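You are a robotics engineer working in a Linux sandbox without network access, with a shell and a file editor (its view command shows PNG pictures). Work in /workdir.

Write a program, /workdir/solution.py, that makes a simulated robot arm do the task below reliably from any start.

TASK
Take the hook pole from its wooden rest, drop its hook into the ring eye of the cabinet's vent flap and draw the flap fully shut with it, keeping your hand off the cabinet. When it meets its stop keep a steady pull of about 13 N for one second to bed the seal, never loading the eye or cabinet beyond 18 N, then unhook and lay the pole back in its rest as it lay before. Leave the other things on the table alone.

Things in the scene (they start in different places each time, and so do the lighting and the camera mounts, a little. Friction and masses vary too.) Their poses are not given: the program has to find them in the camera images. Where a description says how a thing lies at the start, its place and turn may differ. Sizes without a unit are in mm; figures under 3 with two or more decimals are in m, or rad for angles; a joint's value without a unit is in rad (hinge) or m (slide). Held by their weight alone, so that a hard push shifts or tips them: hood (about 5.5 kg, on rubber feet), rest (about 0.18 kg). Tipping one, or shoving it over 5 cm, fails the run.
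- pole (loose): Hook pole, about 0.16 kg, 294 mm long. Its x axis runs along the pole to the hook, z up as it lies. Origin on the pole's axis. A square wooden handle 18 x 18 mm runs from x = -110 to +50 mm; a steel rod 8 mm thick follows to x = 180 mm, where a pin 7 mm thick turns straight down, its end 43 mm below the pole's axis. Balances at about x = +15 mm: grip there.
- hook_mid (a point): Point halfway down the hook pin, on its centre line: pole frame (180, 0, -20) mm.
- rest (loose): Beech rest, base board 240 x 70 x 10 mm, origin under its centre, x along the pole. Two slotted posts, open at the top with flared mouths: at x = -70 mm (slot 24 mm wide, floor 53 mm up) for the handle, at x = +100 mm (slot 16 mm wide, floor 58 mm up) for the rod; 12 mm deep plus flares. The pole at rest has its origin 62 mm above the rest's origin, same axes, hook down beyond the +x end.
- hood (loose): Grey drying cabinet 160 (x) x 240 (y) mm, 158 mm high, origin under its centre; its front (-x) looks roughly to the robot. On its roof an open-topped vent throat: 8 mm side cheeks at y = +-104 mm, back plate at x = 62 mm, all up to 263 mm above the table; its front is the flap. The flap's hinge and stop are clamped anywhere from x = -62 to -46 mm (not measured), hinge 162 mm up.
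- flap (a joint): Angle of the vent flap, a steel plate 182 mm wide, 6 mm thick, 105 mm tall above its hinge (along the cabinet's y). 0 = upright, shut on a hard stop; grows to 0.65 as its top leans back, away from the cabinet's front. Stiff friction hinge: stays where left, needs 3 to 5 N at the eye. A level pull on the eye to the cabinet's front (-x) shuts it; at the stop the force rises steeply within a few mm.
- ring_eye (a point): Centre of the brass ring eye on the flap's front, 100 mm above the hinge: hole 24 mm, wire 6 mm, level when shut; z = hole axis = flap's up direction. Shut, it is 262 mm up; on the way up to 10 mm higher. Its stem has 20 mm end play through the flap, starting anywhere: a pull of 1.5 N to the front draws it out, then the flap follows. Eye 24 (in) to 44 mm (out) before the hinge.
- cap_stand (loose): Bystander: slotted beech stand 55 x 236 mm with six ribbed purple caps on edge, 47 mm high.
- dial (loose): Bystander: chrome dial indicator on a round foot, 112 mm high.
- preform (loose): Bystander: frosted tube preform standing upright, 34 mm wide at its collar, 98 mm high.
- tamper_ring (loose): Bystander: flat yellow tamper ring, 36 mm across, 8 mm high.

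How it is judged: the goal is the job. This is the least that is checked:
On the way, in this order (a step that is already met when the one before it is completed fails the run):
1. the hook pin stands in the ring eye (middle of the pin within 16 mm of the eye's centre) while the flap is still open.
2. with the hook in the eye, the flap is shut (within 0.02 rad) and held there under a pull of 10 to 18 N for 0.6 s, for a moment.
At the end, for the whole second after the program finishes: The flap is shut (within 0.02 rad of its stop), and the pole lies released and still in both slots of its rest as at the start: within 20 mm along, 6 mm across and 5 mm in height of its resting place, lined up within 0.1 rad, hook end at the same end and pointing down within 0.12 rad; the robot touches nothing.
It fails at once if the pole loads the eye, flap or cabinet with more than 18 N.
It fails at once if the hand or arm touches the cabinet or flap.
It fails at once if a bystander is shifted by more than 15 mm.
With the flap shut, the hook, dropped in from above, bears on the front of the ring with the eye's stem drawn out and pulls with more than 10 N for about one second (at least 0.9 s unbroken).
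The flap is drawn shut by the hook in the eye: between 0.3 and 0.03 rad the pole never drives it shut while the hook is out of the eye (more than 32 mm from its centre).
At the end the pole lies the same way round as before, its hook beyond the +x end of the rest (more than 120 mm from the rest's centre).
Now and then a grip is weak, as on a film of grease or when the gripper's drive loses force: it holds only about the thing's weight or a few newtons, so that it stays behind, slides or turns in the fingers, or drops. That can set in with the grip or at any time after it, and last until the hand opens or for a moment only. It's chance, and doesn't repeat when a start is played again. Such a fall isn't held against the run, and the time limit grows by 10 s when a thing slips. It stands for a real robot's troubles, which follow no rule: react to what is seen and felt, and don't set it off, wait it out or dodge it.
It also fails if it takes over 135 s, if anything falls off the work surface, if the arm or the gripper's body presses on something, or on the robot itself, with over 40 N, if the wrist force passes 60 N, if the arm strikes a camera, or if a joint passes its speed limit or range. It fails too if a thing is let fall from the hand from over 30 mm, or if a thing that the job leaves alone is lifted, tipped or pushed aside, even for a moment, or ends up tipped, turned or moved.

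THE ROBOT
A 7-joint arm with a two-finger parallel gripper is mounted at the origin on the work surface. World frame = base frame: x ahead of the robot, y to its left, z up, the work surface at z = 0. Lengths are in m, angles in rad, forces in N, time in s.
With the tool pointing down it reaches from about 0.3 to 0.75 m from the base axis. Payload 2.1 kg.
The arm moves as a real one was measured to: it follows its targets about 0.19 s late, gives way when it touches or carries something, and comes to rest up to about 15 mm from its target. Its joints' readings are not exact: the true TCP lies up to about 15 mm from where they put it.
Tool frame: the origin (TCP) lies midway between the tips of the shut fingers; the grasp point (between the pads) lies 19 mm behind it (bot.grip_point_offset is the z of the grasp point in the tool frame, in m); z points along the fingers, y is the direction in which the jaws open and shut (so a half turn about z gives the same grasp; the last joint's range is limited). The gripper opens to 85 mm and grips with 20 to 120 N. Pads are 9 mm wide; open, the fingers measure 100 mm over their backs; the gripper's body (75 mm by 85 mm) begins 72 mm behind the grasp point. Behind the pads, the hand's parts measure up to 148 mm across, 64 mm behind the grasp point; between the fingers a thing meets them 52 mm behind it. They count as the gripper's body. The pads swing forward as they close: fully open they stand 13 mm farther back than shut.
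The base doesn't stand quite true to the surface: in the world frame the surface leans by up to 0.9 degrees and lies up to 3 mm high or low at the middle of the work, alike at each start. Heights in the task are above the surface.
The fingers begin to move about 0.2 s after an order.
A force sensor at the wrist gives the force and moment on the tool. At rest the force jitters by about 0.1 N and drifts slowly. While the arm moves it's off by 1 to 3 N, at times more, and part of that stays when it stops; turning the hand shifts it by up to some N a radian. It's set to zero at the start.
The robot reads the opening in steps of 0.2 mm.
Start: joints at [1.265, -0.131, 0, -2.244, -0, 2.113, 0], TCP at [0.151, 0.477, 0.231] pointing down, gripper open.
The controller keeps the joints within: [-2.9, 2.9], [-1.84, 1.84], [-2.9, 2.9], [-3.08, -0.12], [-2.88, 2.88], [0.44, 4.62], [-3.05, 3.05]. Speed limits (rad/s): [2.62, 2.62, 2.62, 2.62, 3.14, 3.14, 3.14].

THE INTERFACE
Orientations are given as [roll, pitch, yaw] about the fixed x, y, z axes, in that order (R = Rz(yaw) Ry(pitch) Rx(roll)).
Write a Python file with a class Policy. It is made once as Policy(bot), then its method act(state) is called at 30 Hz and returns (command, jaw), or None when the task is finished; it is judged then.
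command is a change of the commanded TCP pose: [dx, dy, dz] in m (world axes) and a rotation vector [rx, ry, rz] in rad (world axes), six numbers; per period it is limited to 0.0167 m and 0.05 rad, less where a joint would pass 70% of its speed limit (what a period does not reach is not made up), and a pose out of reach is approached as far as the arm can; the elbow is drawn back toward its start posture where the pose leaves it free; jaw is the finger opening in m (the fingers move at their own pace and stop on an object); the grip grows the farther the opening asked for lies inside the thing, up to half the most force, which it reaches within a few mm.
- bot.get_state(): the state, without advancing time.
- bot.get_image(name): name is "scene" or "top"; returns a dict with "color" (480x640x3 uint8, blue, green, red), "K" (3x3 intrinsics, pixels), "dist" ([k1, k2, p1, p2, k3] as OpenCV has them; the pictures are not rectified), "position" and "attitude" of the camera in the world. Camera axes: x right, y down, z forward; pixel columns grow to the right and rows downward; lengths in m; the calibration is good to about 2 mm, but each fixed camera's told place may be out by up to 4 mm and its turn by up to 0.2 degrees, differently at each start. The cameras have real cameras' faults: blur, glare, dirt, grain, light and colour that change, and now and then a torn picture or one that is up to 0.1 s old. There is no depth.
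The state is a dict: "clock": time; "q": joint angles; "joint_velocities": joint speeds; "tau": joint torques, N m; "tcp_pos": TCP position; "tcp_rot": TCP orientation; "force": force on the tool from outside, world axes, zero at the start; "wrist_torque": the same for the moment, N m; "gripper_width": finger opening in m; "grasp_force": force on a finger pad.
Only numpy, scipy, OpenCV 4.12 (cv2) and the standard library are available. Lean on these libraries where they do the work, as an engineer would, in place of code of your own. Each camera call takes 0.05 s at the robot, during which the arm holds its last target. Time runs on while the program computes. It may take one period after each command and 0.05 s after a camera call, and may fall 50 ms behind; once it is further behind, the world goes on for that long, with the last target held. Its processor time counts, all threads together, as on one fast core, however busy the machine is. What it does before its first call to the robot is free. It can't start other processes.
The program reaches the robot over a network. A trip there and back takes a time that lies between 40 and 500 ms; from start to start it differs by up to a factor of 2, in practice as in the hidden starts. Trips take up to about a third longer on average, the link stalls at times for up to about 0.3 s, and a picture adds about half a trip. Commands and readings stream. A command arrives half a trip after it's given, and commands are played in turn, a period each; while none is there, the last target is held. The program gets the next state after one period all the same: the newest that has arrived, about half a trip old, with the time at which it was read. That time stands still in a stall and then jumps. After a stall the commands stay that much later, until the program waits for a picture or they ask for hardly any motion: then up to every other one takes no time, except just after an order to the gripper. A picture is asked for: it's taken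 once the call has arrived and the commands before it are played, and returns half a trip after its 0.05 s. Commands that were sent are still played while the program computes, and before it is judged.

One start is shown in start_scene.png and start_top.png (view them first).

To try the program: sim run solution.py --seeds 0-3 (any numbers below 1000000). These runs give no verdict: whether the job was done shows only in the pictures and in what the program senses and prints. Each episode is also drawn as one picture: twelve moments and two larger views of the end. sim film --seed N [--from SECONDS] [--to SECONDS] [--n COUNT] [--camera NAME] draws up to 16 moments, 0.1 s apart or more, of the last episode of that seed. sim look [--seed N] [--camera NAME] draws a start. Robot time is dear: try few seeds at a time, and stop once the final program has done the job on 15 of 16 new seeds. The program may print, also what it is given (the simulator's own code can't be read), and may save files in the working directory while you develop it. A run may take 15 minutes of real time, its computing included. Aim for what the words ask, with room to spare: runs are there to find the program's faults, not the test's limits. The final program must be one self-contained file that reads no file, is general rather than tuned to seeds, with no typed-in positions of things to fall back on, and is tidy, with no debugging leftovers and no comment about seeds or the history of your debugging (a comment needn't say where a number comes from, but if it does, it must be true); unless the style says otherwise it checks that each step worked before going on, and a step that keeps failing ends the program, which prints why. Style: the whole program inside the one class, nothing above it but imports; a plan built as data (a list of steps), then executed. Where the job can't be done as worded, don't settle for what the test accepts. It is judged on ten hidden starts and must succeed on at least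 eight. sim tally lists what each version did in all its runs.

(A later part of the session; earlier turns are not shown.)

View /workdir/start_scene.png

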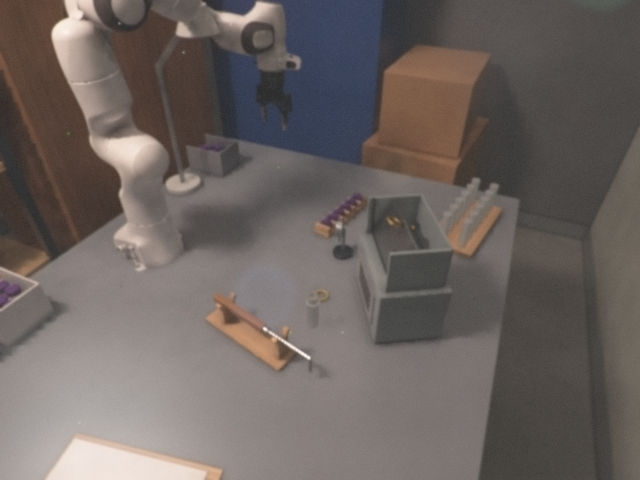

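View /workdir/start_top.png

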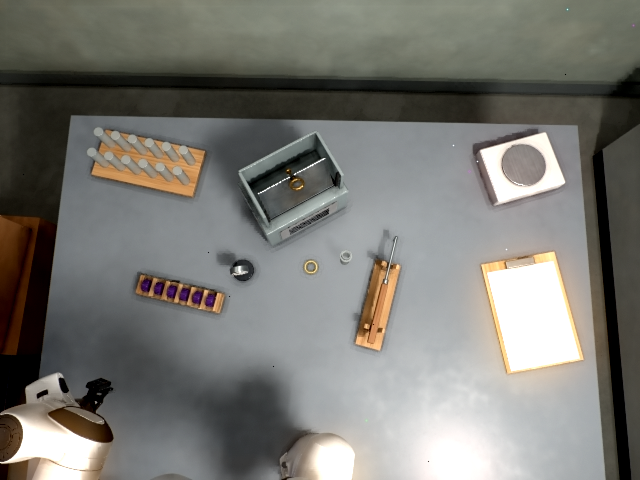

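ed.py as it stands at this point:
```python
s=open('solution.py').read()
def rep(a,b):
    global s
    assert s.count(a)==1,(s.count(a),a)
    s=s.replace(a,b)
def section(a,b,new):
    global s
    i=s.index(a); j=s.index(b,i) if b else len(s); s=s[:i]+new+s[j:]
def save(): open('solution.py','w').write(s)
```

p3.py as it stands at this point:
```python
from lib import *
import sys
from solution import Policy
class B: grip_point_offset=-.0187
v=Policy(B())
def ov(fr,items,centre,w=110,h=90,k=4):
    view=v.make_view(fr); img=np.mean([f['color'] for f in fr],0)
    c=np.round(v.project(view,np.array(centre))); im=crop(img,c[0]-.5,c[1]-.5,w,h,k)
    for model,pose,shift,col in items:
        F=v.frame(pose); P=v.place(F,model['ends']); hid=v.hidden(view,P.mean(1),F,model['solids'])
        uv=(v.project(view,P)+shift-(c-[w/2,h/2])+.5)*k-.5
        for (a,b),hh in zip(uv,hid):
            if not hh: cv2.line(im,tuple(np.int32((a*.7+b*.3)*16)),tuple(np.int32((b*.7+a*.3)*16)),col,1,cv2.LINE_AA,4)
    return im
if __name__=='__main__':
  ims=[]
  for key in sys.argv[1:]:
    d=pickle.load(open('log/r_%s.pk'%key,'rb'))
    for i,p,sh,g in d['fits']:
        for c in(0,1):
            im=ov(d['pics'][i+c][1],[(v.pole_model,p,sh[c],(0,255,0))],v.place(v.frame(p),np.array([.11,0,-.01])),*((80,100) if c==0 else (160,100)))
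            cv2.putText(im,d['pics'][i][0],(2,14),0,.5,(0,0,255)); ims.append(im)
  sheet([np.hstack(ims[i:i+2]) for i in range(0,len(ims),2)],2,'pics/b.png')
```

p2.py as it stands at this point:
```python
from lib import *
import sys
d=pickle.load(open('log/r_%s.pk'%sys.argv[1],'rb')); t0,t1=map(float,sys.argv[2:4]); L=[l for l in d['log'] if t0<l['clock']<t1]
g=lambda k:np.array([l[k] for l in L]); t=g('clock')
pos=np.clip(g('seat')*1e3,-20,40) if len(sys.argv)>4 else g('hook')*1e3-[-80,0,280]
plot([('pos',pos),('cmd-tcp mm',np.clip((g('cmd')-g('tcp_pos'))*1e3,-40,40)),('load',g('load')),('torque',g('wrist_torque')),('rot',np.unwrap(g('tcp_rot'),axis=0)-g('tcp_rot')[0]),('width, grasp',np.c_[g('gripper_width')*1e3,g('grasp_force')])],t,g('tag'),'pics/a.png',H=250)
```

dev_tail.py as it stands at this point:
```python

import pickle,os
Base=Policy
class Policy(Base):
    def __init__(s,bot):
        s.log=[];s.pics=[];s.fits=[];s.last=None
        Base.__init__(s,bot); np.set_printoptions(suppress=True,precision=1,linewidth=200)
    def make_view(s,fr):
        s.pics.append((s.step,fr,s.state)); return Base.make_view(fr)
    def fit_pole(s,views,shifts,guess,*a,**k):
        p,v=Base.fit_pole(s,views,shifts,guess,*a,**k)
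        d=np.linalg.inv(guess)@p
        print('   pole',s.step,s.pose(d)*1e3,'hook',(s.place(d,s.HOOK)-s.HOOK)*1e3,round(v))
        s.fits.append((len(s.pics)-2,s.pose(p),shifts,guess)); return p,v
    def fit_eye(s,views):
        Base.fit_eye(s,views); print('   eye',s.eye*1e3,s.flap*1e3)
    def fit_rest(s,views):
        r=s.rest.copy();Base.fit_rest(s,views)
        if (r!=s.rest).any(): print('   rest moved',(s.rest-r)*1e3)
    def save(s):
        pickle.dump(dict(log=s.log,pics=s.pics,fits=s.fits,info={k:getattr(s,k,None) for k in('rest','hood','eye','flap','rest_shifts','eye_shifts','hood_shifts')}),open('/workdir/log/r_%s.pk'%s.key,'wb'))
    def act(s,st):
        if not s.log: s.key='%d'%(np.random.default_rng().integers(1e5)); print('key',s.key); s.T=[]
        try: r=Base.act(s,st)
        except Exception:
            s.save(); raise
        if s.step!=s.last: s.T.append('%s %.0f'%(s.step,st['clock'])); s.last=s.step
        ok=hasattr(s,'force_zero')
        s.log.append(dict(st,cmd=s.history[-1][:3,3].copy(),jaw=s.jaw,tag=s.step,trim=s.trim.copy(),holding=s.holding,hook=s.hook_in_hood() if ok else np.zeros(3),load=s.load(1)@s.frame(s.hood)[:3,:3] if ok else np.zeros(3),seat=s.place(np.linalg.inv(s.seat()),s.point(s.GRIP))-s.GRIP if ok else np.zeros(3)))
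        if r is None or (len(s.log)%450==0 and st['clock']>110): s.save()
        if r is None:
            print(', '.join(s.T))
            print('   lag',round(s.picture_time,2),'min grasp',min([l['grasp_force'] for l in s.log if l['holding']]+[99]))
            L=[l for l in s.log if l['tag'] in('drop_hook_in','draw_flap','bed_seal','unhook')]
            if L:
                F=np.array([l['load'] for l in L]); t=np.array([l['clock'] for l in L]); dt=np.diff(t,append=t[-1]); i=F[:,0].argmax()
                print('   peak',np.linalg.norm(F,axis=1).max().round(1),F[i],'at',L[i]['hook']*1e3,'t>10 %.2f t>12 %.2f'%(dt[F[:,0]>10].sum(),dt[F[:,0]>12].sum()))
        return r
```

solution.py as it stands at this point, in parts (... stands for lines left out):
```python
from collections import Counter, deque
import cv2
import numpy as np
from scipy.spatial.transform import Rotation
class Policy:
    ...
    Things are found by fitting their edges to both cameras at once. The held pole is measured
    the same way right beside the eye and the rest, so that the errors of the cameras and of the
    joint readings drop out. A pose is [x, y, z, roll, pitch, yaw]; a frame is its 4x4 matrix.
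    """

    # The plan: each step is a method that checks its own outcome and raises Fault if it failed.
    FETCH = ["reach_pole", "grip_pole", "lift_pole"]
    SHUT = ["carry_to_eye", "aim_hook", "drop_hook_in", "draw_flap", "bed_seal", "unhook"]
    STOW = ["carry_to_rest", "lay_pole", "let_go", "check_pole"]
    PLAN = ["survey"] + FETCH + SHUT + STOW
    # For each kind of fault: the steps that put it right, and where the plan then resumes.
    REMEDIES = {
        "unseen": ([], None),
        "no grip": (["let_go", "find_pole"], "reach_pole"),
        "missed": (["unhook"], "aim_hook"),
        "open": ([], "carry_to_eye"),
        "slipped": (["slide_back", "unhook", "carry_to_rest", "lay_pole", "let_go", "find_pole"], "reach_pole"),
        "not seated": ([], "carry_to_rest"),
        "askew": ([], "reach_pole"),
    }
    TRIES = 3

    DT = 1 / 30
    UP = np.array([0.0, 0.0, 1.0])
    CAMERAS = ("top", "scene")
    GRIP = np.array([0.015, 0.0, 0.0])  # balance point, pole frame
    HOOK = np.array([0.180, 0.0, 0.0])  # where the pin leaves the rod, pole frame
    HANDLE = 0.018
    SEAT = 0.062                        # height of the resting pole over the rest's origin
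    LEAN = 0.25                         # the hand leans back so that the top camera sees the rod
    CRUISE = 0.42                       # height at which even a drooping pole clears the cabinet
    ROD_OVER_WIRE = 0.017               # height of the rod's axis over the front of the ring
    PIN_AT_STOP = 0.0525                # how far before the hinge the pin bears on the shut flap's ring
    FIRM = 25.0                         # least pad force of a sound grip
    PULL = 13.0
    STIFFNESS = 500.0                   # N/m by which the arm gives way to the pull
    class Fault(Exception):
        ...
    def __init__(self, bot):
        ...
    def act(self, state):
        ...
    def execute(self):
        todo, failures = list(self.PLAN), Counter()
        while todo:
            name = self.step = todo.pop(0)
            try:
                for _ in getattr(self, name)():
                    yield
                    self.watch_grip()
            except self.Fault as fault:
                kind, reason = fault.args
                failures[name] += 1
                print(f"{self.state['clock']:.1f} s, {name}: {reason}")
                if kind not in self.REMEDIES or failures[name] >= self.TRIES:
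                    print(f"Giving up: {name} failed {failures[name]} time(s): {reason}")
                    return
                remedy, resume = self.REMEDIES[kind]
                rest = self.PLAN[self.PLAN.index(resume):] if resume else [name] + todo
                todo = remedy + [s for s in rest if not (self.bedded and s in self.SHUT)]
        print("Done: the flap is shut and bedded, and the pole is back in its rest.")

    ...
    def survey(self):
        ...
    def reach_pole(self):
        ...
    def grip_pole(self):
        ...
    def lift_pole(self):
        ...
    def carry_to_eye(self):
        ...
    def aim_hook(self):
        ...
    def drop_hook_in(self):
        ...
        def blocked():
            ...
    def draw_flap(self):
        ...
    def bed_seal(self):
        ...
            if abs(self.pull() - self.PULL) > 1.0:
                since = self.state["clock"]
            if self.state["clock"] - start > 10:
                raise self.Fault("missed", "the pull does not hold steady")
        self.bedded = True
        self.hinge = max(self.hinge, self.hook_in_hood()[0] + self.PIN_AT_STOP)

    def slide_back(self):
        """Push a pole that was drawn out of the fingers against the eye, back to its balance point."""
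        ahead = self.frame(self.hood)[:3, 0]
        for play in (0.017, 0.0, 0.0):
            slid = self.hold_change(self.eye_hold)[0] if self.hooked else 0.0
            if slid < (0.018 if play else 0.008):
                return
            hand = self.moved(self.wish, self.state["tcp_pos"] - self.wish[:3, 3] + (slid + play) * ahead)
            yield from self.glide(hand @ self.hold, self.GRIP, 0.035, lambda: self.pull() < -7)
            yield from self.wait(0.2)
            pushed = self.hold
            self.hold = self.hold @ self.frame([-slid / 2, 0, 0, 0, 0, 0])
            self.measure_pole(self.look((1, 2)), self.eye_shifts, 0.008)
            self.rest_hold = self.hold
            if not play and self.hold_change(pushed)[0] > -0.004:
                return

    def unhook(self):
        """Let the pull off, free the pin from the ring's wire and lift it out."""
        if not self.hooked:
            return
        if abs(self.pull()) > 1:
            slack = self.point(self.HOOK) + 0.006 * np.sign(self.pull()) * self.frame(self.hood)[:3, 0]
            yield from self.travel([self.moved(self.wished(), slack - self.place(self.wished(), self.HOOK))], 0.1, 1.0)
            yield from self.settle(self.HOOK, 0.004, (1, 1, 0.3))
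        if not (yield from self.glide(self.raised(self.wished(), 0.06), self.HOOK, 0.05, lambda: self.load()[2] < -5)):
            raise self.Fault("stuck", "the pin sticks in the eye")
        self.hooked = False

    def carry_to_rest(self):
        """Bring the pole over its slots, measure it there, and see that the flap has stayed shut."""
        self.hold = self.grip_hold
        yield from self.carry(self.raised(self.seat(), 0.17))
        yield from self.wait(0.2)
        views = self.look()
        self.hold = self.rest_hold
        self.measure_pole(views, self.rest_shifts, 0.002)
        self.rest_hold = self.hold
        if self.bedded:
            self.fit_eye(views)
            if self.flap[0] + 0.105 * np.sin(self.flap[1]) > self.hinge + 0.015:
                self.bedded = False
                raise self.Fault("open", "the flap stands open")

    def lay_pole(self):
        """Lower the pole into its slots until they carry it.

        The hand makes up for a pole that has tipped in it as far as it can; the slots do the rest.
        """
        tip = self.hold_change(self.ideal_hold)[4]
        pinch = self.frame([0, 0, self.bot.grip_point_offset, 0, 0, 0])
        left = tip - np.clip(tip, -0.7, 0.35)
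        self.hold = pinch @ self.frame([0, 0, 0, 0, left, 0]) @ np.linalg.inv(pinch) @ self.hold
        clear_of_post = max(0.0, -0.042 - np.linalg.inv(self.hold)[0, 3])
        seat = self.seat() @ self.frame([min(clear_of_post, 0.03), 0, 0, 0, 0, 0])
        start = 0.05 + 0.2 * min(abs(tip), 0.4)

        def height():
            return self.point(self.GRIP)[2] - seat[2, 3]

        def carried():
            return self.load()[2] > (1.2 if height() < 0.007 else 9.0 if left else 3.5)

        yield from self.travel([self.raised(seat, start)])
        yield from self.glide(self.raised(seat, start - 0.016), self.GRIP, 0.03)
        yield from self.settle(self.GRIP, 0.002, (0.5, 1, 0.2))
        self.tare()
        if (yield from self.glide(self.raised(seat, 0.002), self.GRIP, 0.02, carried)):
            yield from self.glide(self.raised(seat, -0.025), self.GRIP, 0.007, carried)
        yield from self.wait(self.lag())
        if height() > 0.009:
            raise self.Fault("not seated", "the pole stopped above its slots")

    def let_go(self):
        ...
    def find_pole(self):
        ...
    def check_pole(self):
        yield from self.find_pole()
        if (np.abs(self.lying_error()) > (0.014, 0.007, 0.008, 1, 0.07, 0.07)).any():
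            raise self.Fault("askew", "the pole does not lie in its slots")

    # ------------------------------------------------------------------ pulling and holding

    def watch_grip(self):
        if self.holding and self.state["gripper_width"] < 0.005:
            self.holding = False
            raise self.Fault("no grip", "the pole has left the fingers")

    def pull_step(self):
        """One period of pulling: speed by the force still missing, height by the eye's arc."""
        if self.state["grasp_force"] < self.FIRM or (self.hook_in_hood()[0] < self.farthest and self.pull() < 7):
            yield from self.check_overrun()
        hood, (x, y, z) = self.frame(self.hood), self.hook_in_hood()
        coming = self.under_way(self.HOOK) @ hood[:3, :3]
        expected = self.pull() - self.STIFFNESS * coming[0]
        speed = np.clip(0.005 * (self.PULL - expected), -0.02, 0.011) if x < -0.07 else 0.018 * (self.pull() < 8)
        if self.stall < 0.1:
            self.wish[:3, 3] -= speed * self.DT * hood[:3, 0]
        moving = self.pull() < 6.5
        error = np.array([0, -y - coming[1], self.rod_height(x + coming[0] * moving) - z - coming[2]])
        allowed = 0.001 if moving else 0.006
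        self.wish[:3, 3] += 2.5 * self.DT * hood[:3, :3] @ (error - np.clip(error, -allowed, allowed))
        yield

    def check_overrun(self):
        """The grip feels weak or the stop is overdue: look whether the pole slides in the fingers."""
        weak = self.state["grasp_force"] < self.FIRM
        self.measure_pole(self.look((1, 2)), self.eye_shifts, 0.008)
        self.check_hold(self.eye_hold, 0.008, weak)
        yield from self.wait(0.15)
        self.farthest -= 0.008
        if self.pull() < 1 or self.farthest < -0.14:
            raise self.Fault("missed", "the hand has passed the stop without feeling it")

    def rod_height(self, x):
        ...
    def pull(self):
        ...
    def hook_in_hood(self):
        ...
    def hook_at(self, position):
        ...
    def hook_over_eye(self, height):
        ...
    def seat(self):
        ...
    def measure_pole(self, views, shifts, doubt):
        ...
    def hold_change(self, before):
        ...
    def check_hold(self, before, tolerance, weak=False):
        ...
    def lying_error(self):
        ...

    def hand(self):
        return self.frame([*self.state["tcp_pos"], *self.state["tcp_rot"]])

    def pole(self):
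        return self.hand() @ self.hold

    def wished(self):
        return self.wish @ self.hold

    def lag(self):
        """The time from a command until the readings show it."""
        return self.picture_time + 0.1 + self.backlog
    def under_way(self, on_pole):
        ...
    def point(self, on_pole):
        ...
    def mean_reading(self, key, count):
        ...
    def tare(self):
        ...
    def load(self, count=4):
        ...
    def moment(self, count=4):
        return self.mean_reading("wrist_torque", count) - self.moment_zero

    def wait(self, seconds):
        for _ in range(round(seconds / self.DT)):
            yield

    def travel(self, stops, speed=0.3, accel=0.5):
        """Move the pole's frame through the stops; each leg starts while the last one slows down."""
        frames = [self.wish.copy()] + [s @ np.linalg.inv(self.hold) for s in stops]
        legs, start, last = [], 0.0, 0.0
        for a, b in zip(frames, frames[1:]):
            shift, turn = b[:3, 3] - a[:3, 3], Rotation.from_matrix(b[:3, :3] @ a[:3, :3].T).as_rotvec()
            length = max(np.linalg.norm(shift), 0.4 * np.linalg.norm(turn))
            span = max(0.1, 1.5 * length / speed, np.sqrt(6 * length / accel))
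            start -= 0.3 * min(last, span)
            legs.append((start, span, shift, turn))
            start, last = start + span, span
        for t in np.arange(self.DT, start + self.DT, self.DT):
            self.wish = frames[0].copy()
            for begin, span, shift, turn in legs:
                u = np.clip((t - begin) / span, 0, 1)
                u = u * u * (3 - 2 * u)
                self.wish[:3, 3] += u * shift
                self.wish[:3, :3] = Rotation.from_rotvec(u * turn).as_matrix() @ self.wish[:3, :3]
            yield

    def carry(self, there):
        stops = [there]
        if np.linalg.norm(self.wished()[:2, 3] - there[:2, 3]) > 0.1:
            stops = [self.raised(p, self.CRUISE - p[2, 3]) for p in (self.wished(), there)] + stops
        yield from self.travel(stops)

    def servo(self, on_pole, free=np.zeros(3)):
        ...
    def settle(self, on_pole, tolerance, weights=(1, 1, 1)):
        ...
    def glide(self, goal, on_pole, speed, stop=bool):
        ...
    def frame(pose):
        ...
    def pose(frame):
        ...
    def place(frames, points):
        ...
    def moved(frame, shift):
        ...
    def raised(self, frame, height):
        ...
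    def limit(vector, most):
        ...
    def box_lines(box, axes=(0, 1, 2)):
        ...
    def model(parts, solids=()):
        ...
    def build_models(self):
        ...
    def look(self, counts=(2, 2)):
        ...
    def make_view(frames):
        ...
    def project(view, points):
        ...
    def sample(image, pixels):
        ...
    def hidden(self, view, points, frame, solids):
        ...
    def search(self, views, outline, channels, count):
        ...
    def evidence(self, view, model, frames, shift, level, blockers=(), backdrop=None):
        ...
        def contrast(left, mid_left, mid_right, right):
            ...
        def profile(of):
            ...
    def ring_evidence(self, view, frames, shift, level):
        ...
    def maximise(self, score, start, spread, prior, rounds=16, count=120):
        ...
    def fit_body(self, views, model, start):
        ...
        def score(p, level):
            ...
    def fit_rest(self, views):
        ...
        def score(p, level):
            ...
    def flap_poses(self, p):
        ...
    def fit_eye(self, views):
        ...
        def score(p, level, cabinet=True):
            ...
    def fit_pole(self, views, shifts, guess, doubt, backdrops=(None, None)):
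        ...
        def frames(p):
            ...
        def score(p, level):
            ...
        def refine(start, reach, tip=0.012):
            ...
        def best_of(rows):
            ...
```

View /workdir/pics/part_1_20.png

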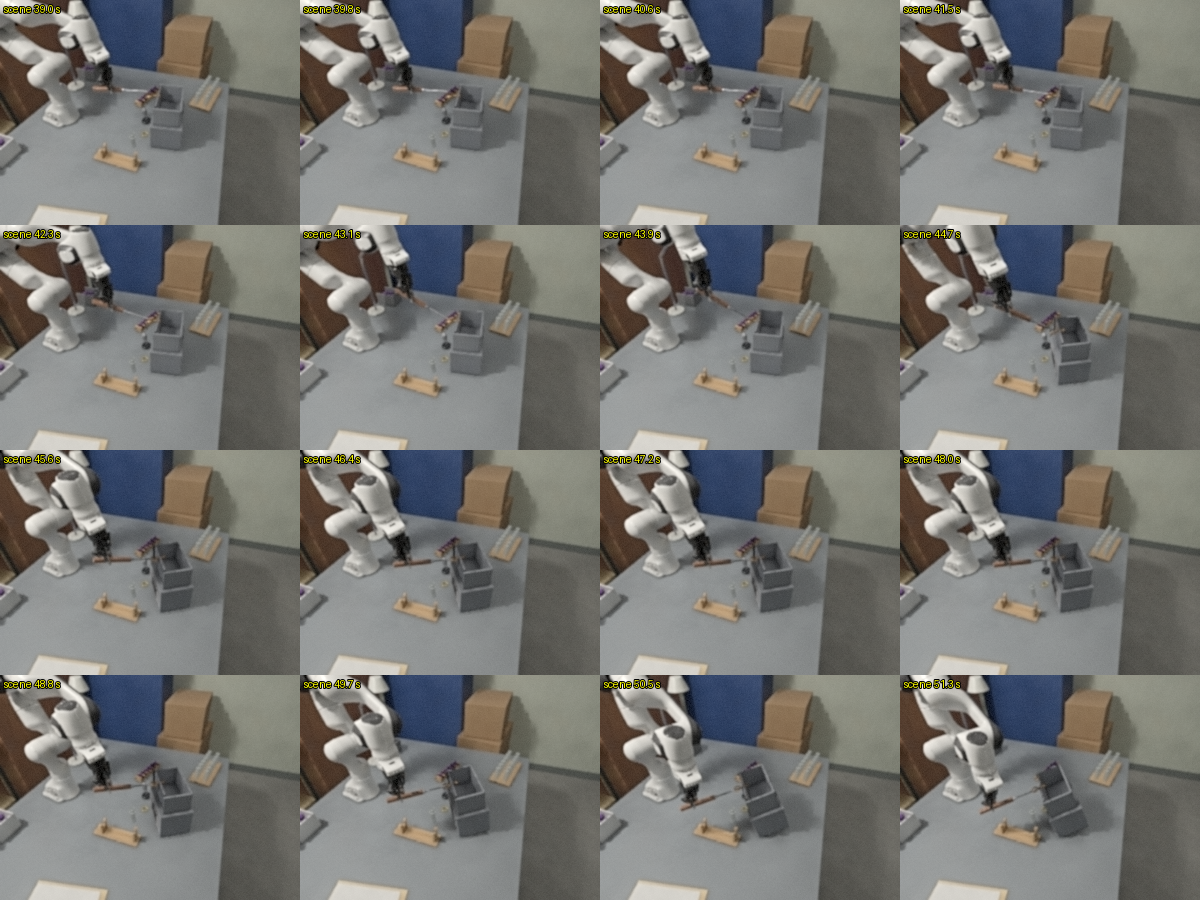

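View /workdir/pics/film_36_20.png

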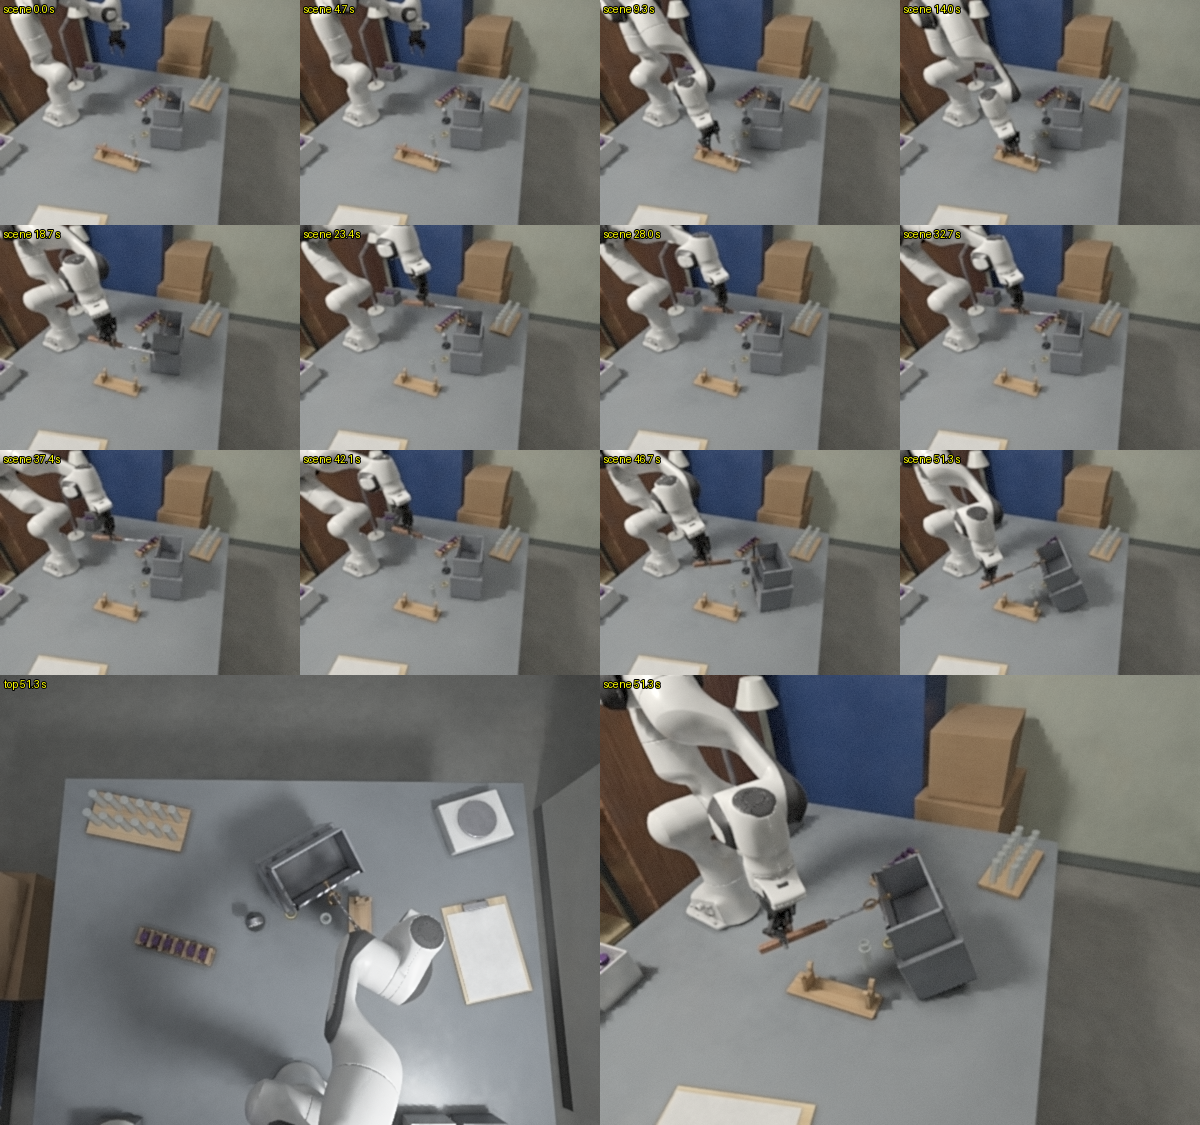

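```bash
cd /workdir; python3 - <<'E'
from ed import *
section("    def unhook","    def carry_to_rest",'''    def unhook(self):
        """Let the pull off, free the pin from the ring's wire, lift it out and see that it is clear.

        The hand rises on an arc about the eye: a pole that turns in the fingers then keeps its hook
        slack until its handle meets the hand, and leaves the eye along its pin.
        """
        if not self.hooked:
            return
        ahead = self.frame(self.hood)[:3, 0]
        slack = self.point(self.HOOK) + 0.005 * ahead * np.sign(self.pull()) * (abs(self.pull()) > 1)
        yield from self.travel([self.moved(self.wished(), slack - self.place(self.wished(), self.HOOK))], 0.1, 1.0)
        yield from self.settle(self.HOOK, 0.004, (1, 1, 0.3))
        radius = (slack - self.pinch()) @ ahead
        for angles in ((0.0, 0.2), (0.45, 0.65, 0.85, 0.85)):
            for angle in angles:
                goal = self.moved(self.wished(), 0.2 * radius * (np.cos(angle) * self.UP + np.sin(angle) * ahead))
                if not (yield from self.glide(goal, self.HOOK, 0.055, lambda: np.linalg.norm(self.load()) > 8)):
                    raise self.Fault("fatal", "the pin sticks in the eye")
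            yield from self.wait(0.2)
            self.measure_pole(self.look((1, 2)), self.eye_shifts, 0.002)
            if abs(self.hold_change(self.eye_hold)[4]) > 0.1:
                self.rest_hold = self.hold
            if self.point(self.HOOK - 0.043 * self.UP)[2] > self.hood[2] + 0.28:
                self.hooked = False
                return
        raise self.Fault("fatal", "the hook does not come out of the eye")

''')
rep("if slid < (0.018 if play else 0.008):","if slid < (0.025 if play else 0.008):")
rep('''            raise self.Fault("no grip", "the pole has left the fingers")
''','''            raise self.Fault("no grip", "the pole has left the fingers")
        if np.linalg.norm(self.state["force"]) > 20:
            raise self.Fault("fatal", "the hand or the pole has run into something")
''')
s2=None
rep("self.watch_grip()","self.watch()"); rep("def watch_grip","def watch")
rep('''{reason}")
                    return
''','''{reason}")
                    self.wish = self.hand()
                    yield from self.wait(0.5)
                    return
''')
rep("    def wished(self):",'''    def pinch(self):
        return self.place(self.hand(), self.bot.grip_point_offset * self.UP)

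    def wished(self):''')
rep('''            stops = [self.raised(p, self.CRUISE - p[2, 3]) for p in (self.wished(), there)] + stops
''','''            height = max(self.CRUISE, self.wished()[2, 3])
            stops = [self.raised(p, height - p[2, 3]) for p in (self.wished(), there)] + stops
''')
save()
t=open('dev_tail.py').read()
t=t.replace("(len(s.log)%450==0 and st['clock']>110)","(len(s.log)%150==0 and st['clock']>125)")
open('dev_tail.py','w').write(t)
E
cat > mk.sh <<'E'
(cat solution.py dev_tail.py; echo "$2"; cat inj_tail.py) > $1; sim run $1 --seeds $3 > $1.txt
E
bash mk.sh i1.py "MODE='weak';STEP='draw_flap';DELAY=1;DUR=99;JAW=.0179;SPOOF=True" 20; cat i1.py.txt
```

```text
seed 20: ran (51.65 s, 3.51 s of it while the program computed)
  peaks (forces smoothed over 0.04 s; joint_speed as a share of its limit): {'wrist_N': 11.21, 'joint_speed': 0.36}
  printed:
    key 45000
       eye [587.   58.2 263.    0.  420.9 151.7] [-57.9 420.9  29.4]
       pole lift_pole [ 0.3  1.3 -0.7  0.  -6.6  6.7] hook [0.3 2.5 0.5] 113
       pole aim_hook [ 0.8 -4.1 -0.1 -0.  10.  -0.5] hook [ 0.8 -4.2 -1.9] 148
       pole drop_hook_in [ 0.2  1.8 -1.  -0.   0.  -8.1] hook [ 0.2  0.4 -1. ] 151
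    INJECT at 31.4
       pole draw_flap [ 16.6  -2.2   0.2   0.  -15.8   0.9] hook [16.6 -2.1  3.1] 159
    39.6 s, draw_flap: the pole has slipped in the fingers
       pole unhook [  4.5   2.  -11.6   0.  424.4 -17.7] hook [-11.5  -0.9 -85.7] 150
       pole unhook [  2.5   2.8 -12.7  -0.  573.1   0.8] hook [ -26.3    2.9 -110.3] 84
    49.3 s, unhook: the hook does not come out of the eye
    Giving up: unhook failed 1 time(s): the hook does not come out of the eye
    survey 0, reach_pole 5, grip_pole 11, lift_pole 14, carry_to_eye 15, aim_hook 20, drop_hook_in 21, draw_flap 30, unhook 38
       lag 0.57 min grasp 58.0
       peak 9.3 [ 7.4  0.5 -0.8] at [-110.4   -0.4  284.1] t>10 0.00 t>12 0.00
seed 20 drawn, picture: /workdir/pics/film_37_20.png
1 run
```

```bash
cd /workdir; python3 p3.py 45000; python3 p2.py 45000 30 52
```

View /workdir/pics/b.png

View /workdir/pics/a.png

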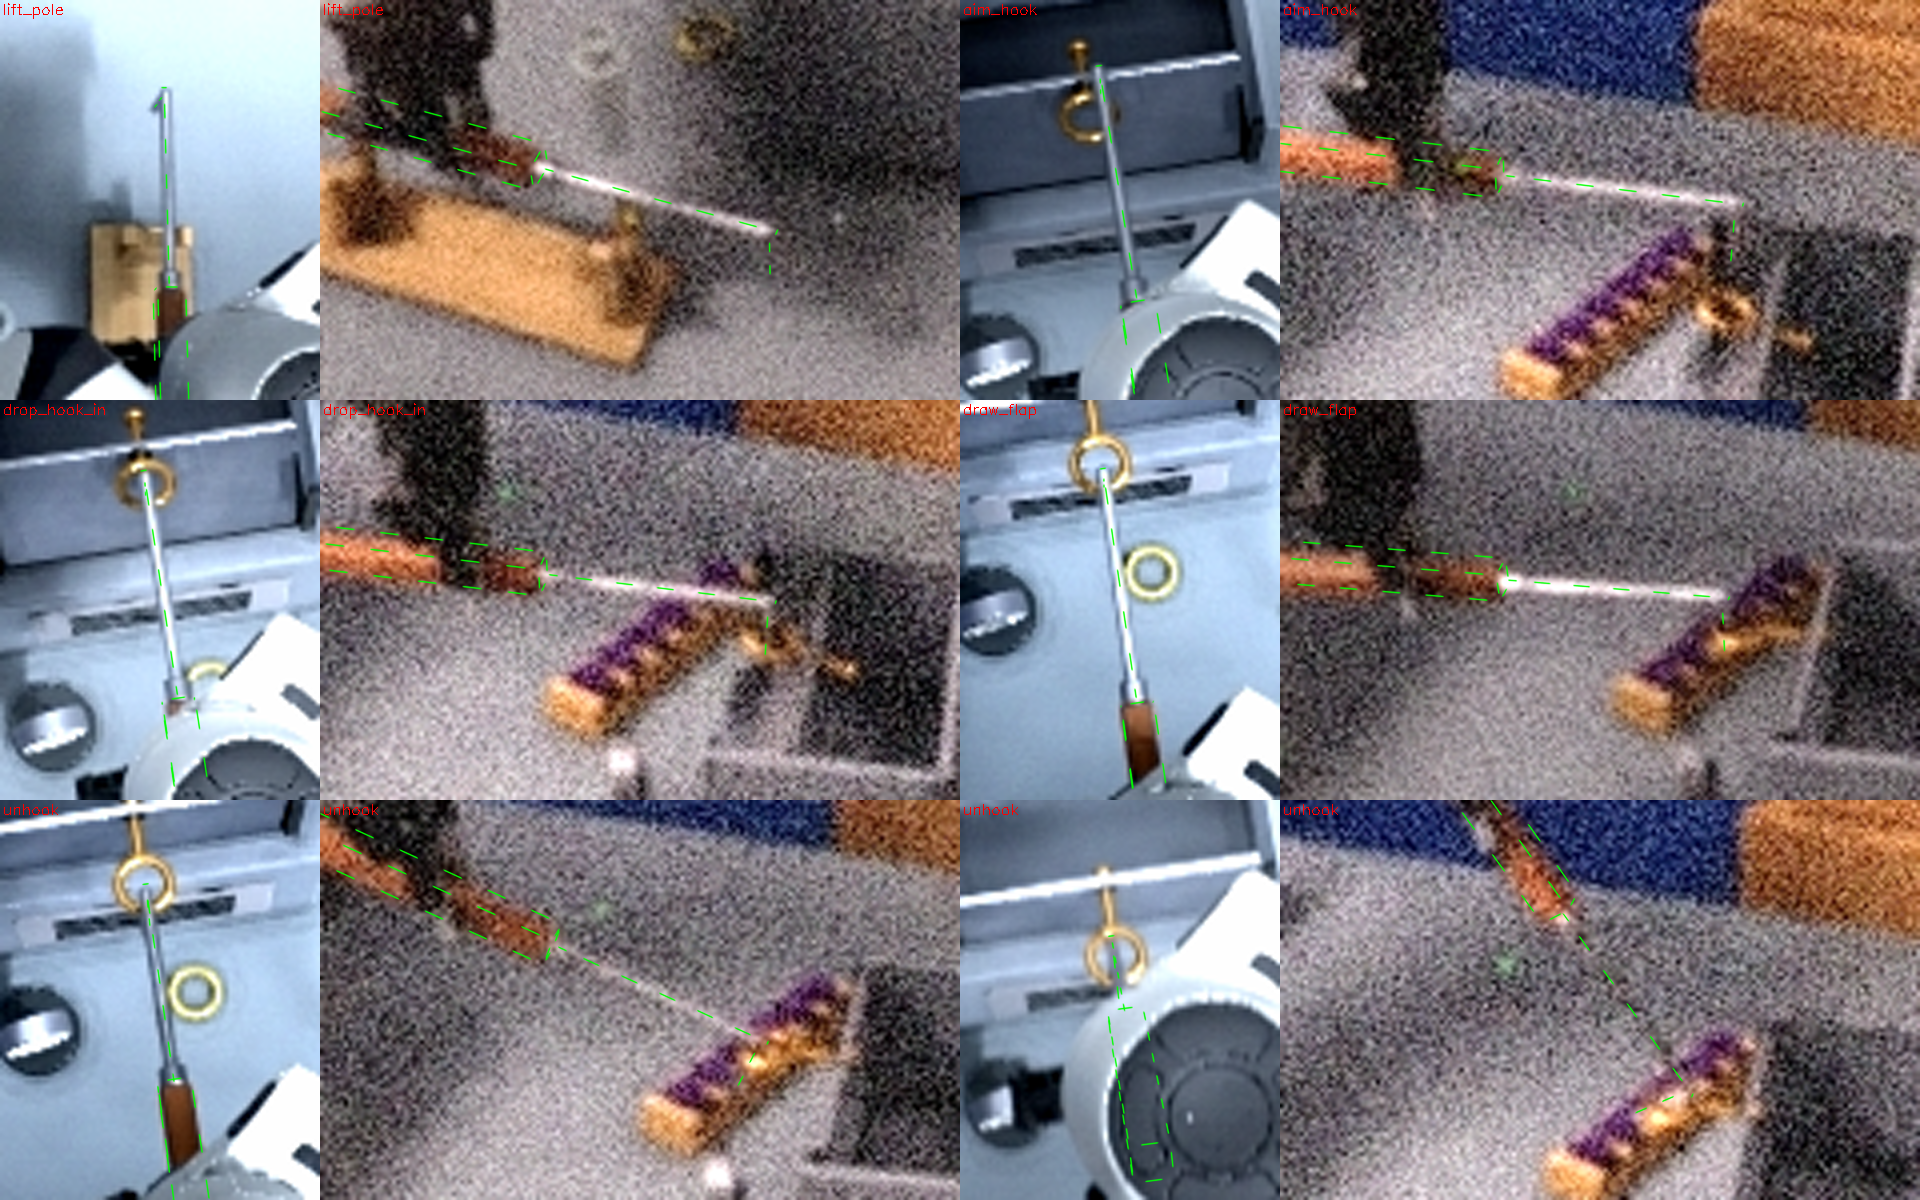

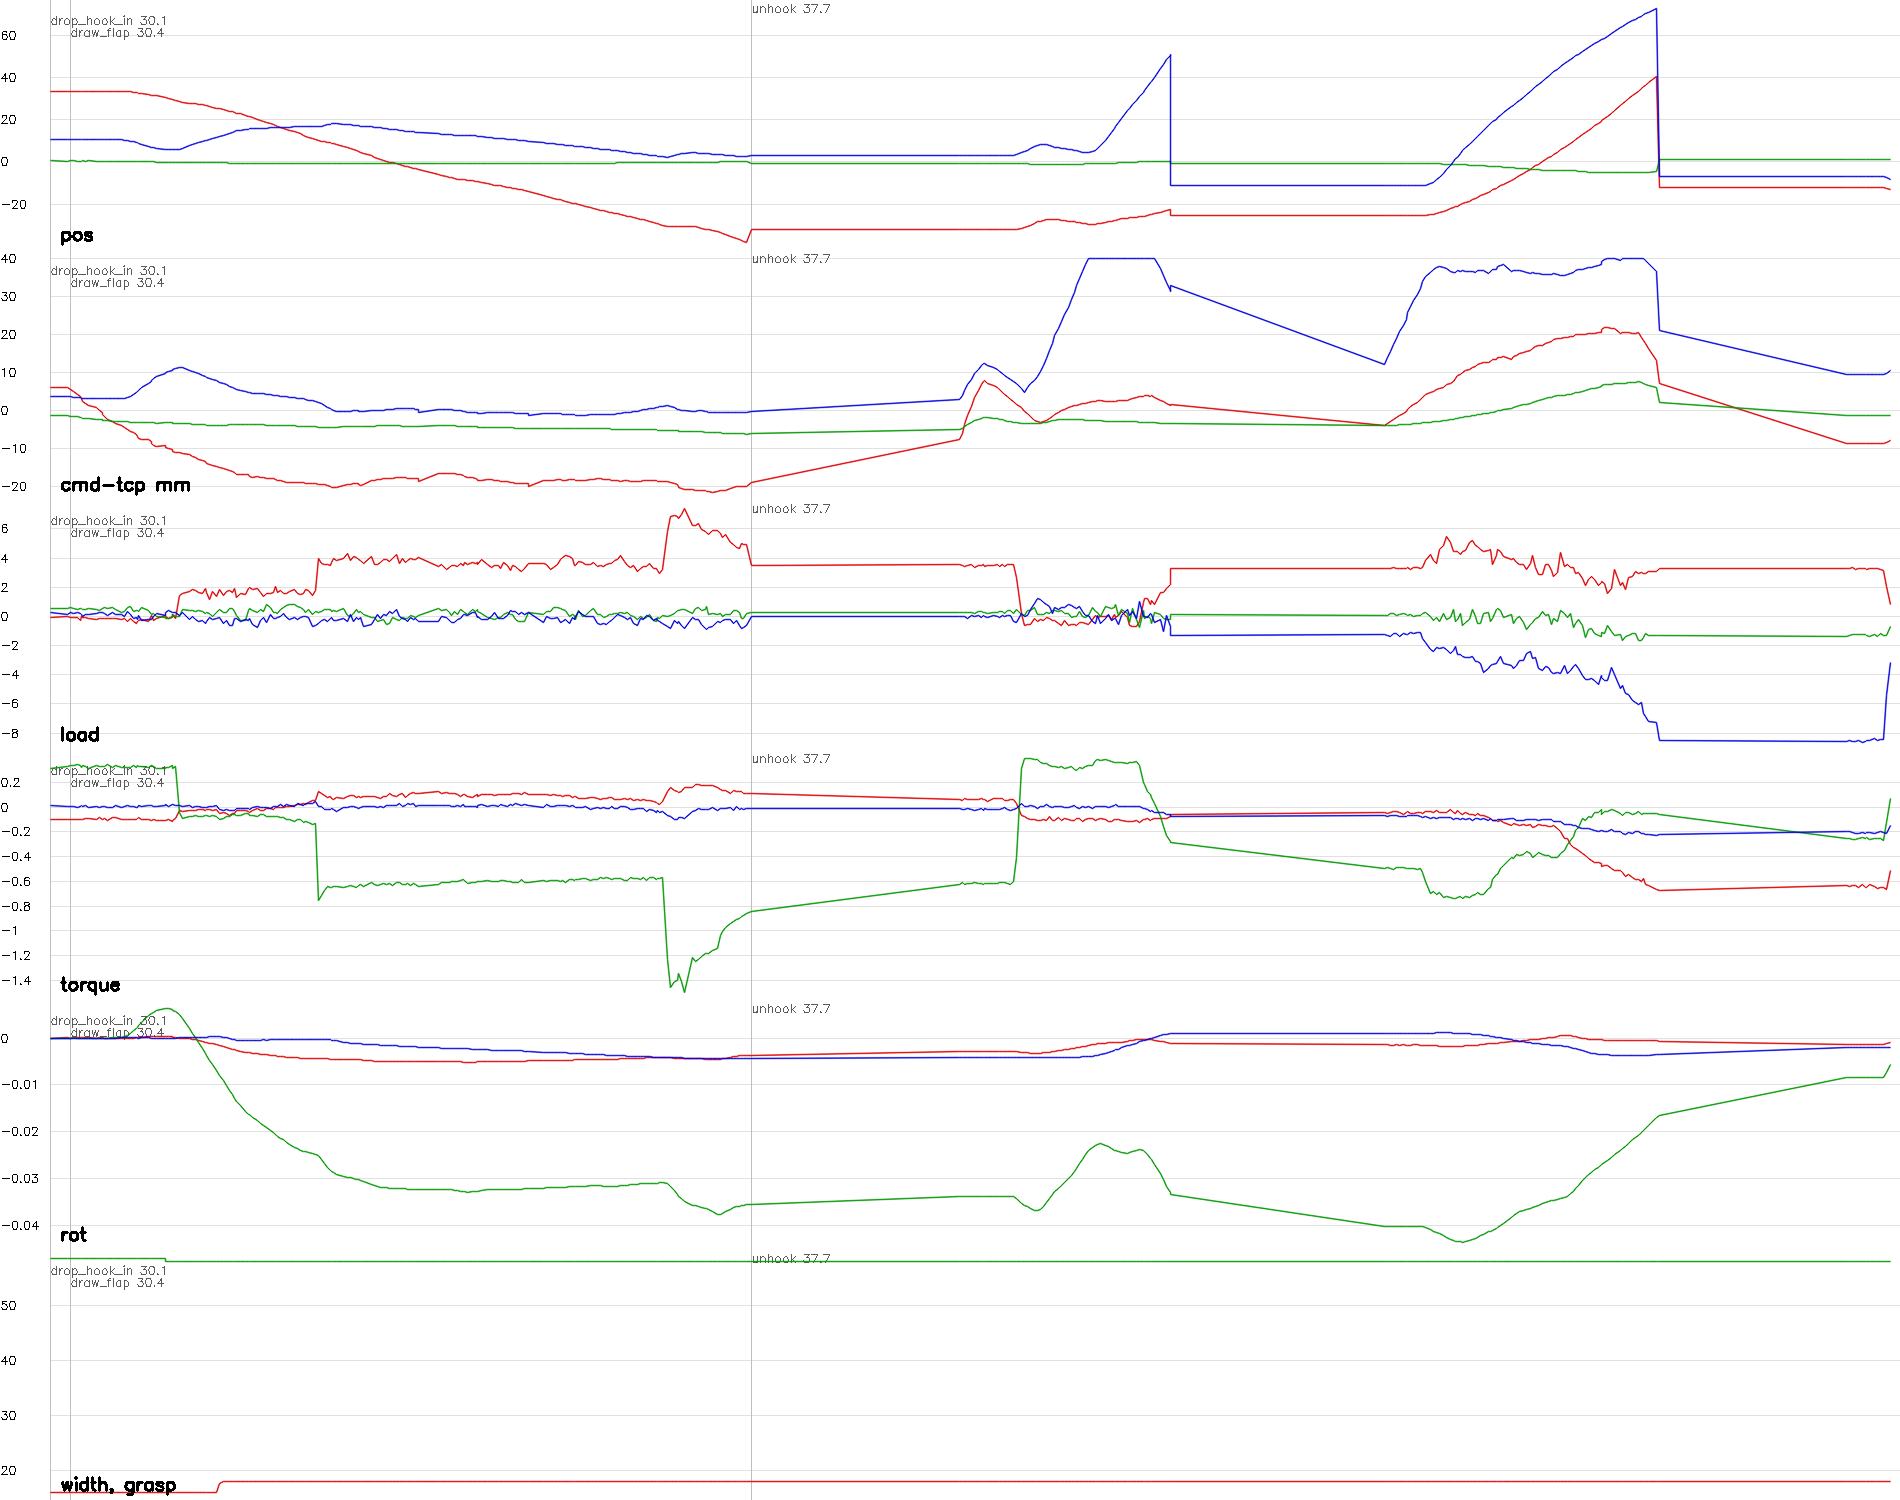

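```bash
cd /workdir; python3 - <<'E'
from ed import *
section("    def slide_back","    def carry_to_rest",'''    def slide_back(self):
        """Push a pole that was drawn out of the fingers back to its balance point.

        Nose-heavy in a weak grip it would droop and stay in the eye. The push may have to open the
        flap fully before it meets enough resistance.
        """
        wide_open = self.hinge + 0.044
        balanced = self.eye_hold @ self.frame([-0.002, 0, 0, 0, 0, 0]) if self.hooked else self.hold
        play, before = 0.037, None
        for _ in range(4):
            slid = self.hold_change(balanced)[0]
            if slid < 0.005:
                return
            start = self.hook_in_hood()[0]
            goal = start if before else min(start + play, wide_open)
            if before and before - slid < 0.003:
                goal = max(start, wide_open)
            self.bedded, self.hold, before = False, balanced, slid
            for _ in range(360):
                x, coming = self.hook_in_hood()[0], self.coming()[0]
                if x > goal - 0.001 or self.pull() < -8:
                    break
                fastest = 0.04 if x + coming + slid < wide_open - 0.008 else 0.012
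                yield from self.steer(np.clip(4 * (goal - x - coming), 0, fastest), 0.281, 0.001)
            held = self.pull() < -8
            self.hold = balanced @ self.frame([slid / 2, 0, 0, 0, 0, 0])
            self.measure_pole(self.look((1, 1)), self.eye_shifts, 0.008)
            self.rest_hold = self.hold
            if held:
                return

    def unhook(self):
        """Let the pull off, free the pin from the ring's wire, lift it out and see that it is clear."""
        if not self.hooked:
            return
        away = self.frame(self.hood)[:3, 0] * np.sign(self.pull()) * (abs(self.pull()) > 1)
        slack = self.point(self.HOOK) + 0.006 * away
        yield from self.travel([self.moved(self.wished(), slack - self.place(self.wished(), self.HOOK))], 0.1, 1.0)
        yield from self.settle(self.HOOK, 0.004, (1, 1, 0.3))
        low = self.wish.copy()
        yield from self.glide(self.raised(self.wished(), 0.06), self.HOOK, 0.05, lambda: self.load()[2] < -5)
        yield from self.wait(0.2)
        self.measure_pole(self.look((1, 2)), self.eye_shifts, 0.002)
        if abs(self.hold_change(self.eye_hold)[4]) > 0.1:
            self.rest_hold = self.hold
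        if self.point(self.HOOK - 0.043 * self.UP)[2] < self.hood[2] + 0.275:
            yield from self.travel([low @ self.hold], 0.06)
            yield from self.wait(0.2)
            self.hold = self.eye_hold
            self.measure_pole(self.look((1, 1)), self.eye_shifts, 0.008)
            self.eye_hold = self.eye_hold @ self.frame([min(0, self.hold_change(self.eye_hold)[0] - 0.006), 0, 0, 0, 0, 0])
            raise self.Fault("slipped", "the hook stays in the eye")
        self.hooked = False

''')
section("    def pinch","    def wished","")
rep('''            name = self.step = todo.pop(0)
''','''            name = self.step = todo.pop(0)
            if self.bedded and name in self.SHUT:
                continue
''')
rep('''                rest = self.PLAN[self.PLAN.index(resume):] if resume else [name] + todo
                todo = remedy + [s for s in rest if not (self.bedded and s in self.SHUT)]
''','''                todo = remedy + (self.PLAN[self.PLAN.index(resume):] if resume else [name] + todo)
''')
rep('''"bed_seal", "unhook"]
    STOW = [''','''"bed_seal"]
    STOW = ["unhook", ''')
rep('''"slide_back", "unhook", "carry_to_rest", "lay_pole", "let_go", "find_pole"]''','''"slide_back"] + STOW[:-1] + ["find_pole"]''')
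section("        hood, (x, y, z) = self.frame(self.hood), self.hook_in_hood()\n        coming","    def check_overrun",'''        x, coming = self.hook_in_hood()[0], self.coming()[0]
        expected = self.pull() - self.STIFFNESS * coming
        speed = np.clip(0.005 * (self.PULL - expected), -0.02, 0.011) if x < -0.07 else 0.018 * (self.pull() < 8)
        if self.pull() < 6.5:
            yield from self.steer(-speed, self.rod_height(x + coming), 0.001)
        else:
            yield from self.steer(-speed, self.rod_height(x), 0.006)

    def steer(self, speed, height, allowed):
        """One period of motion along the cabinet's x, with the hook kept in its middle at a height."""
        error = (0, 1, 1) * (height * self.UP - self.hook_in_hood() - self.coming())
        velocity = 2.5 * (error - np.clip(error, -allowed, allowed)) + (speed, 0, 0)
        if self.stall < 0.1:
            self.wish[:3, 3] += self.frame(self.hood)[:3, :3] @ self.limit(velocity, 0.05) * self.DT
        yield

    def coming(self):
        return self.under_way(self.HOOK) @ self.frame(self.hood)[:3, :3]

''')
rep("self.raised(self.seat(), 0.17)","self.raised(self.seat(), 0.19)")
rep("        start = 0.05 + 0.2 * min(abs(tip), 0.4)\n","")
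rep('''        yield from self.travel([self.raised(seat, start)])
        yield from self.glide(self.raised(seat, start - 0.016), self.GRIP, 0.03)
''','''        if abs(tip) > 0.2:
            arm, foot = (0.165, 0.02) if tip > 0 else (-0.125, 0.043)
            arc = [seat @ self.frame([arm * (1 - np.cos(a)), 0, max(abs(arm) * np.sin(a) - foot, 0.05), 0, 0, 0])
                   for a in np.linspace(abs(tip), 0, 6)]
            yield from self.travel([self.raised(arc[0], 0.03)])
            yield from self.travel(arc, 0.1)
        yield from self.travel([self.raised(seat, 0.05)])
        yield from self.glide(self.raised(seat, 0.034), self.GRIP, 0.03)
''')
rep("def travel(self, stops, speed=0.3, accel=0.5):","def travel(self, stops, speed=0.4, accel=0.7):")
save()
E
bash mk.sh i1.py "MODE='weak';STEP='draw_flap';DELAY=1;DUR=99;JAW=.0179;SPOOF=True" 20 &
bash mk.sh i2.py "MODE='weak';STEP='draw_flap';DELAY=.2;DUR=99;JAW=.01800;SPOOF=True" 13 & wait; cat i1.py.txt i2.py.txt
```

```text
seed 20: ran (129.78 s, 6.77 s of it while the program computed)
  peaks (forces smoothed over 0.04 s; joint_speed as a share of its limit): {'wrist_N': 13.66, 'joint_speed': 0.36}
  printed:
    key 27026
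       eye [587.   58.2 263.    0.  420.9 151.7] [-57.9 420.9  29.4]
       pole lift_pole [-0.6  1.2 -0.3  0.  -4.2  3.9] hook [-0.6  1.9  0.5] 103
       pole aim_hook [ 1.9 -2.8 -0.8  0.   3.7 -2.7] hook [ 1.9 -3.3 -1.4] 146
       pole drop_hook_in [ 0.3  0.7 -0.6 -0.   4.2 -8.1] hook [ 0.3 -0.7 -1.3] 148
    INJECT at 30.4
       pole draw_flap [ 15.9  -2.1   0.3   0.  -18.4   2.6] hook [15.9 -1.7  3.6] 152
    38.5 s, draw_flap: the pole has slipped in the fingers
       pole slide_back [ 8.3  0.8 -4.7 -0.   2.  -6.8] hook [ 8.3 -0.5 -5.1] 144
       pole slide_back [-2.8 -1.1 -4.8  0.  -0.6 -0.3] hook [-2.8 -1.2 -4.7] 134
       pole slide_back [ 0.  -0.2 -5.3 -0.  -4.1 -5.6] hook [-0.  -1.2 -4.5] 136
       pole unhook [ 1.   0.  -0.5 -0.  -1.1  1.9] hook [ 1.   0.4 -0.3] 144
       pole carry_to_rest [ 0.3  2.8  0.   0.  -1.2 10.8] hook [0.3 4.7 0.2] 113
       true grip [58.7 58.6  6.6  6.5  6.5  6.5  6.4  6.4  6.3  2.7  2.   2.   2.1  3.5  3.3  3.2  3.2  3.3  3.2  3.4  3.5  3.4  3.4  3.3  3.3  2.9  2.9  2.9  2.9  2.9  2.9  2.9  2.9  2.9  2.9  2.9  2.9  2.9  2.9
      2.9  2.9  2.9  2.9  2.9]
       pole find_pole [-2.  -1.5 -0.7 -0.  -2.4 -4.7] hook [-2.  -2.4 -0.2] 124
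       pole lift_pole [ 0.2  0.3 -0.4 -0.  -0.7 -3.9] hook [ 0.2 -0.4 -0.3] 122
       pole aim_hook [ 1.7 -2.8  0.  -0.   2.2 -6.3] hook [ 1.7 -3.9 -0.4] 143
       eye [615.8  62.6 254.5   0.  704.  156.5] [-57.6 704.   28.6]
       pole drop_hook_in [ 1.6  0.1 -1.6 -0.   6.2 -5.1] hook [ 1.6 -0.8 -2.7] 154
       pole unhook [-0.   1.9 -0.1 -0.   1.1  7.5] hook [-0.   3.3 -0.3] 137
       pole carry_to_rest [ 2.5  1.2 -1.6  0.  -6.  -0.9] hook [ 2.5  1.  -0.5] 121
       eye [532.4  49.9 258.6   0.  -25.8 151.5] [-53.7 -25.8  42.8]
       pole check_pole [  0.1  -3.3   0.4   0.  -12.2  -7.9] hook [ 0.1 -4.7  2.6] 124
    Done: the flap is shut and bedded, and the pole is back in its rest.
    survey 0, reach_pole 5, grip_pole 11, lift_pole 14, carry_to_eye 15, aim_hook 20, drop_hook_in 20, draw_flap 29, slide_back 37, unhook 51, carry_to_rest 56, lay_pole 61, let_go 71, find_pole 72, reach_pole 75, grip_pole 78, lift_pole 82, carry_to_eye 83, aim_hook 88, drop_hook_in 89, draw_flap 98, bed_seal 106, unhook 107, carry_to_rest 110, lay_pole 115, let_go 124, check_pole 126
       lag 0.57 min grasp 58.0
       peak 13.9 [13.7 -0.5 -2.2] at [-111.1    0.   285.6] t>10 1.66 t>12 1.40
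seed 20 drawn, picture: /workdir/pics/film_38_20.png
1 run
seed 13: ran (88.63 s, 6.39 s of it while the program computed)
  peaks (forces smoothed over 0.04 s; joint_speed as a share of its limit): {'wrist_N': 6.47, 'joint_speed': 0.47}
  printed:
    key 24315
       eye [690.8  56.8 269.   -0.  451.9 -81. ] [-61.  451.9  39.7]
       pole lift_pole [ 0.3  1.3 -0.2  0.  -1.4 10.2] hook [0.3 3.1 0.1] 132
       pole aim_hook [ 2.1 -5.4 -4.5  0.  -4.2 -0.6] hook [ 2.1 -5.5 -3.7] 175
       pole drop_hook_in [-1.1 -0.5 -1.1 -0.   3.4 -0.4] hook [-1.1 -0.5 -1.7] 167
    INJECT at 29.7
       pole draw_flap [10.9  0.3 -3.4  0.  10.2 -1.8] hook [10.9 -0.  -5.3] 152
    37.9 s, draw_flap: the pole has slipped in the fingers
       pole slide_back [ 8.5  0.2 -4.8  0.  17.8 -7.3] hook [ 8.4 -1.2 -8. ] 164
       pole slide_back [-4.  -0.6 -5.8  0.   9.5 -7.8] hook [-4.  -2.  -7.6] 163
       pole unhook [ 36.7   3.1  -0.4  -0.  400.6 -13.8] hook [ 22.5   0.8 -70.6] 73
       pole unhook [ 25.9   6.9  -5.9   0.  235.5  -1.8] hook [ 20.9   6.6 -47.9] 72
    58.3 s, unhook: the hook stays in the eye
       pole slide_back [  4.8  -5.6  12.    0.  312.    0.2] hook [ -3.9  -5.5 -43.3] 73
       pole slide_back [ -4.4  -0.3  -1.7  -0.  226.1   2.6] hook [ -9.    0.2 -42. ] 67
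       pole unhook [  5.1  -1.1  -0.1   0.   -0.5 -17.3] hook [ 5.  -4.2 -0. ] 61
       pole unhook [ 16.7  -3.8  11.7   0.  335.4  -0.1] hook [  6.6  -3.8 -47.5] 71
    72.1 s, unhook: the hook stays in the eye
       pole slide_back [  9.5   5.9   8.9   0.  337.8   0.4] hook [ -0.7   5.9 -50.7] 73
       pole slide_back [-1.8 -4.6  2.9 -0.  -0.  -0.9] hook [-1.8 -4.8  2.9] 59
       pole slide_back [ -1.1  -3.1  14.5   0.  301.8  -4.3] hook [ -9.2  -3.8 -39. ] 69
       pole unhook [ 11.7   1.2   1.6   0.   15.9 -10.9] hook [11.7 -0.8 -1.3] 64
       pole unhook [ -0.1   4.4  -5.3   0.  217.9  -0.1] hook [ -4.4   4.3 -44.2] 71
    86.2 s, unhook: the hook stays in the eye
    Giving up: unhook failed 3 time(s): the hook stays in the eye
    survey 0, reach_pole 4, grip_pole 11, lift_pole 15, carry_to_eye 16, aim_hook 21, drop_hook_in 21, draw_flap 30, slide_back 36, unhook 48, slide_back 57, unhook 64, slide_back 71, unhook 78
       lag 0.52 min grasp 58.0
       peak 6.7 [ 6.6  0.1 -1.1] at [-119.5    0.1  283.1] t>10 0.00 t>12 0.00
seed 13 drawn, picture: /workdir/pics/film_39_13.png
1 run
```

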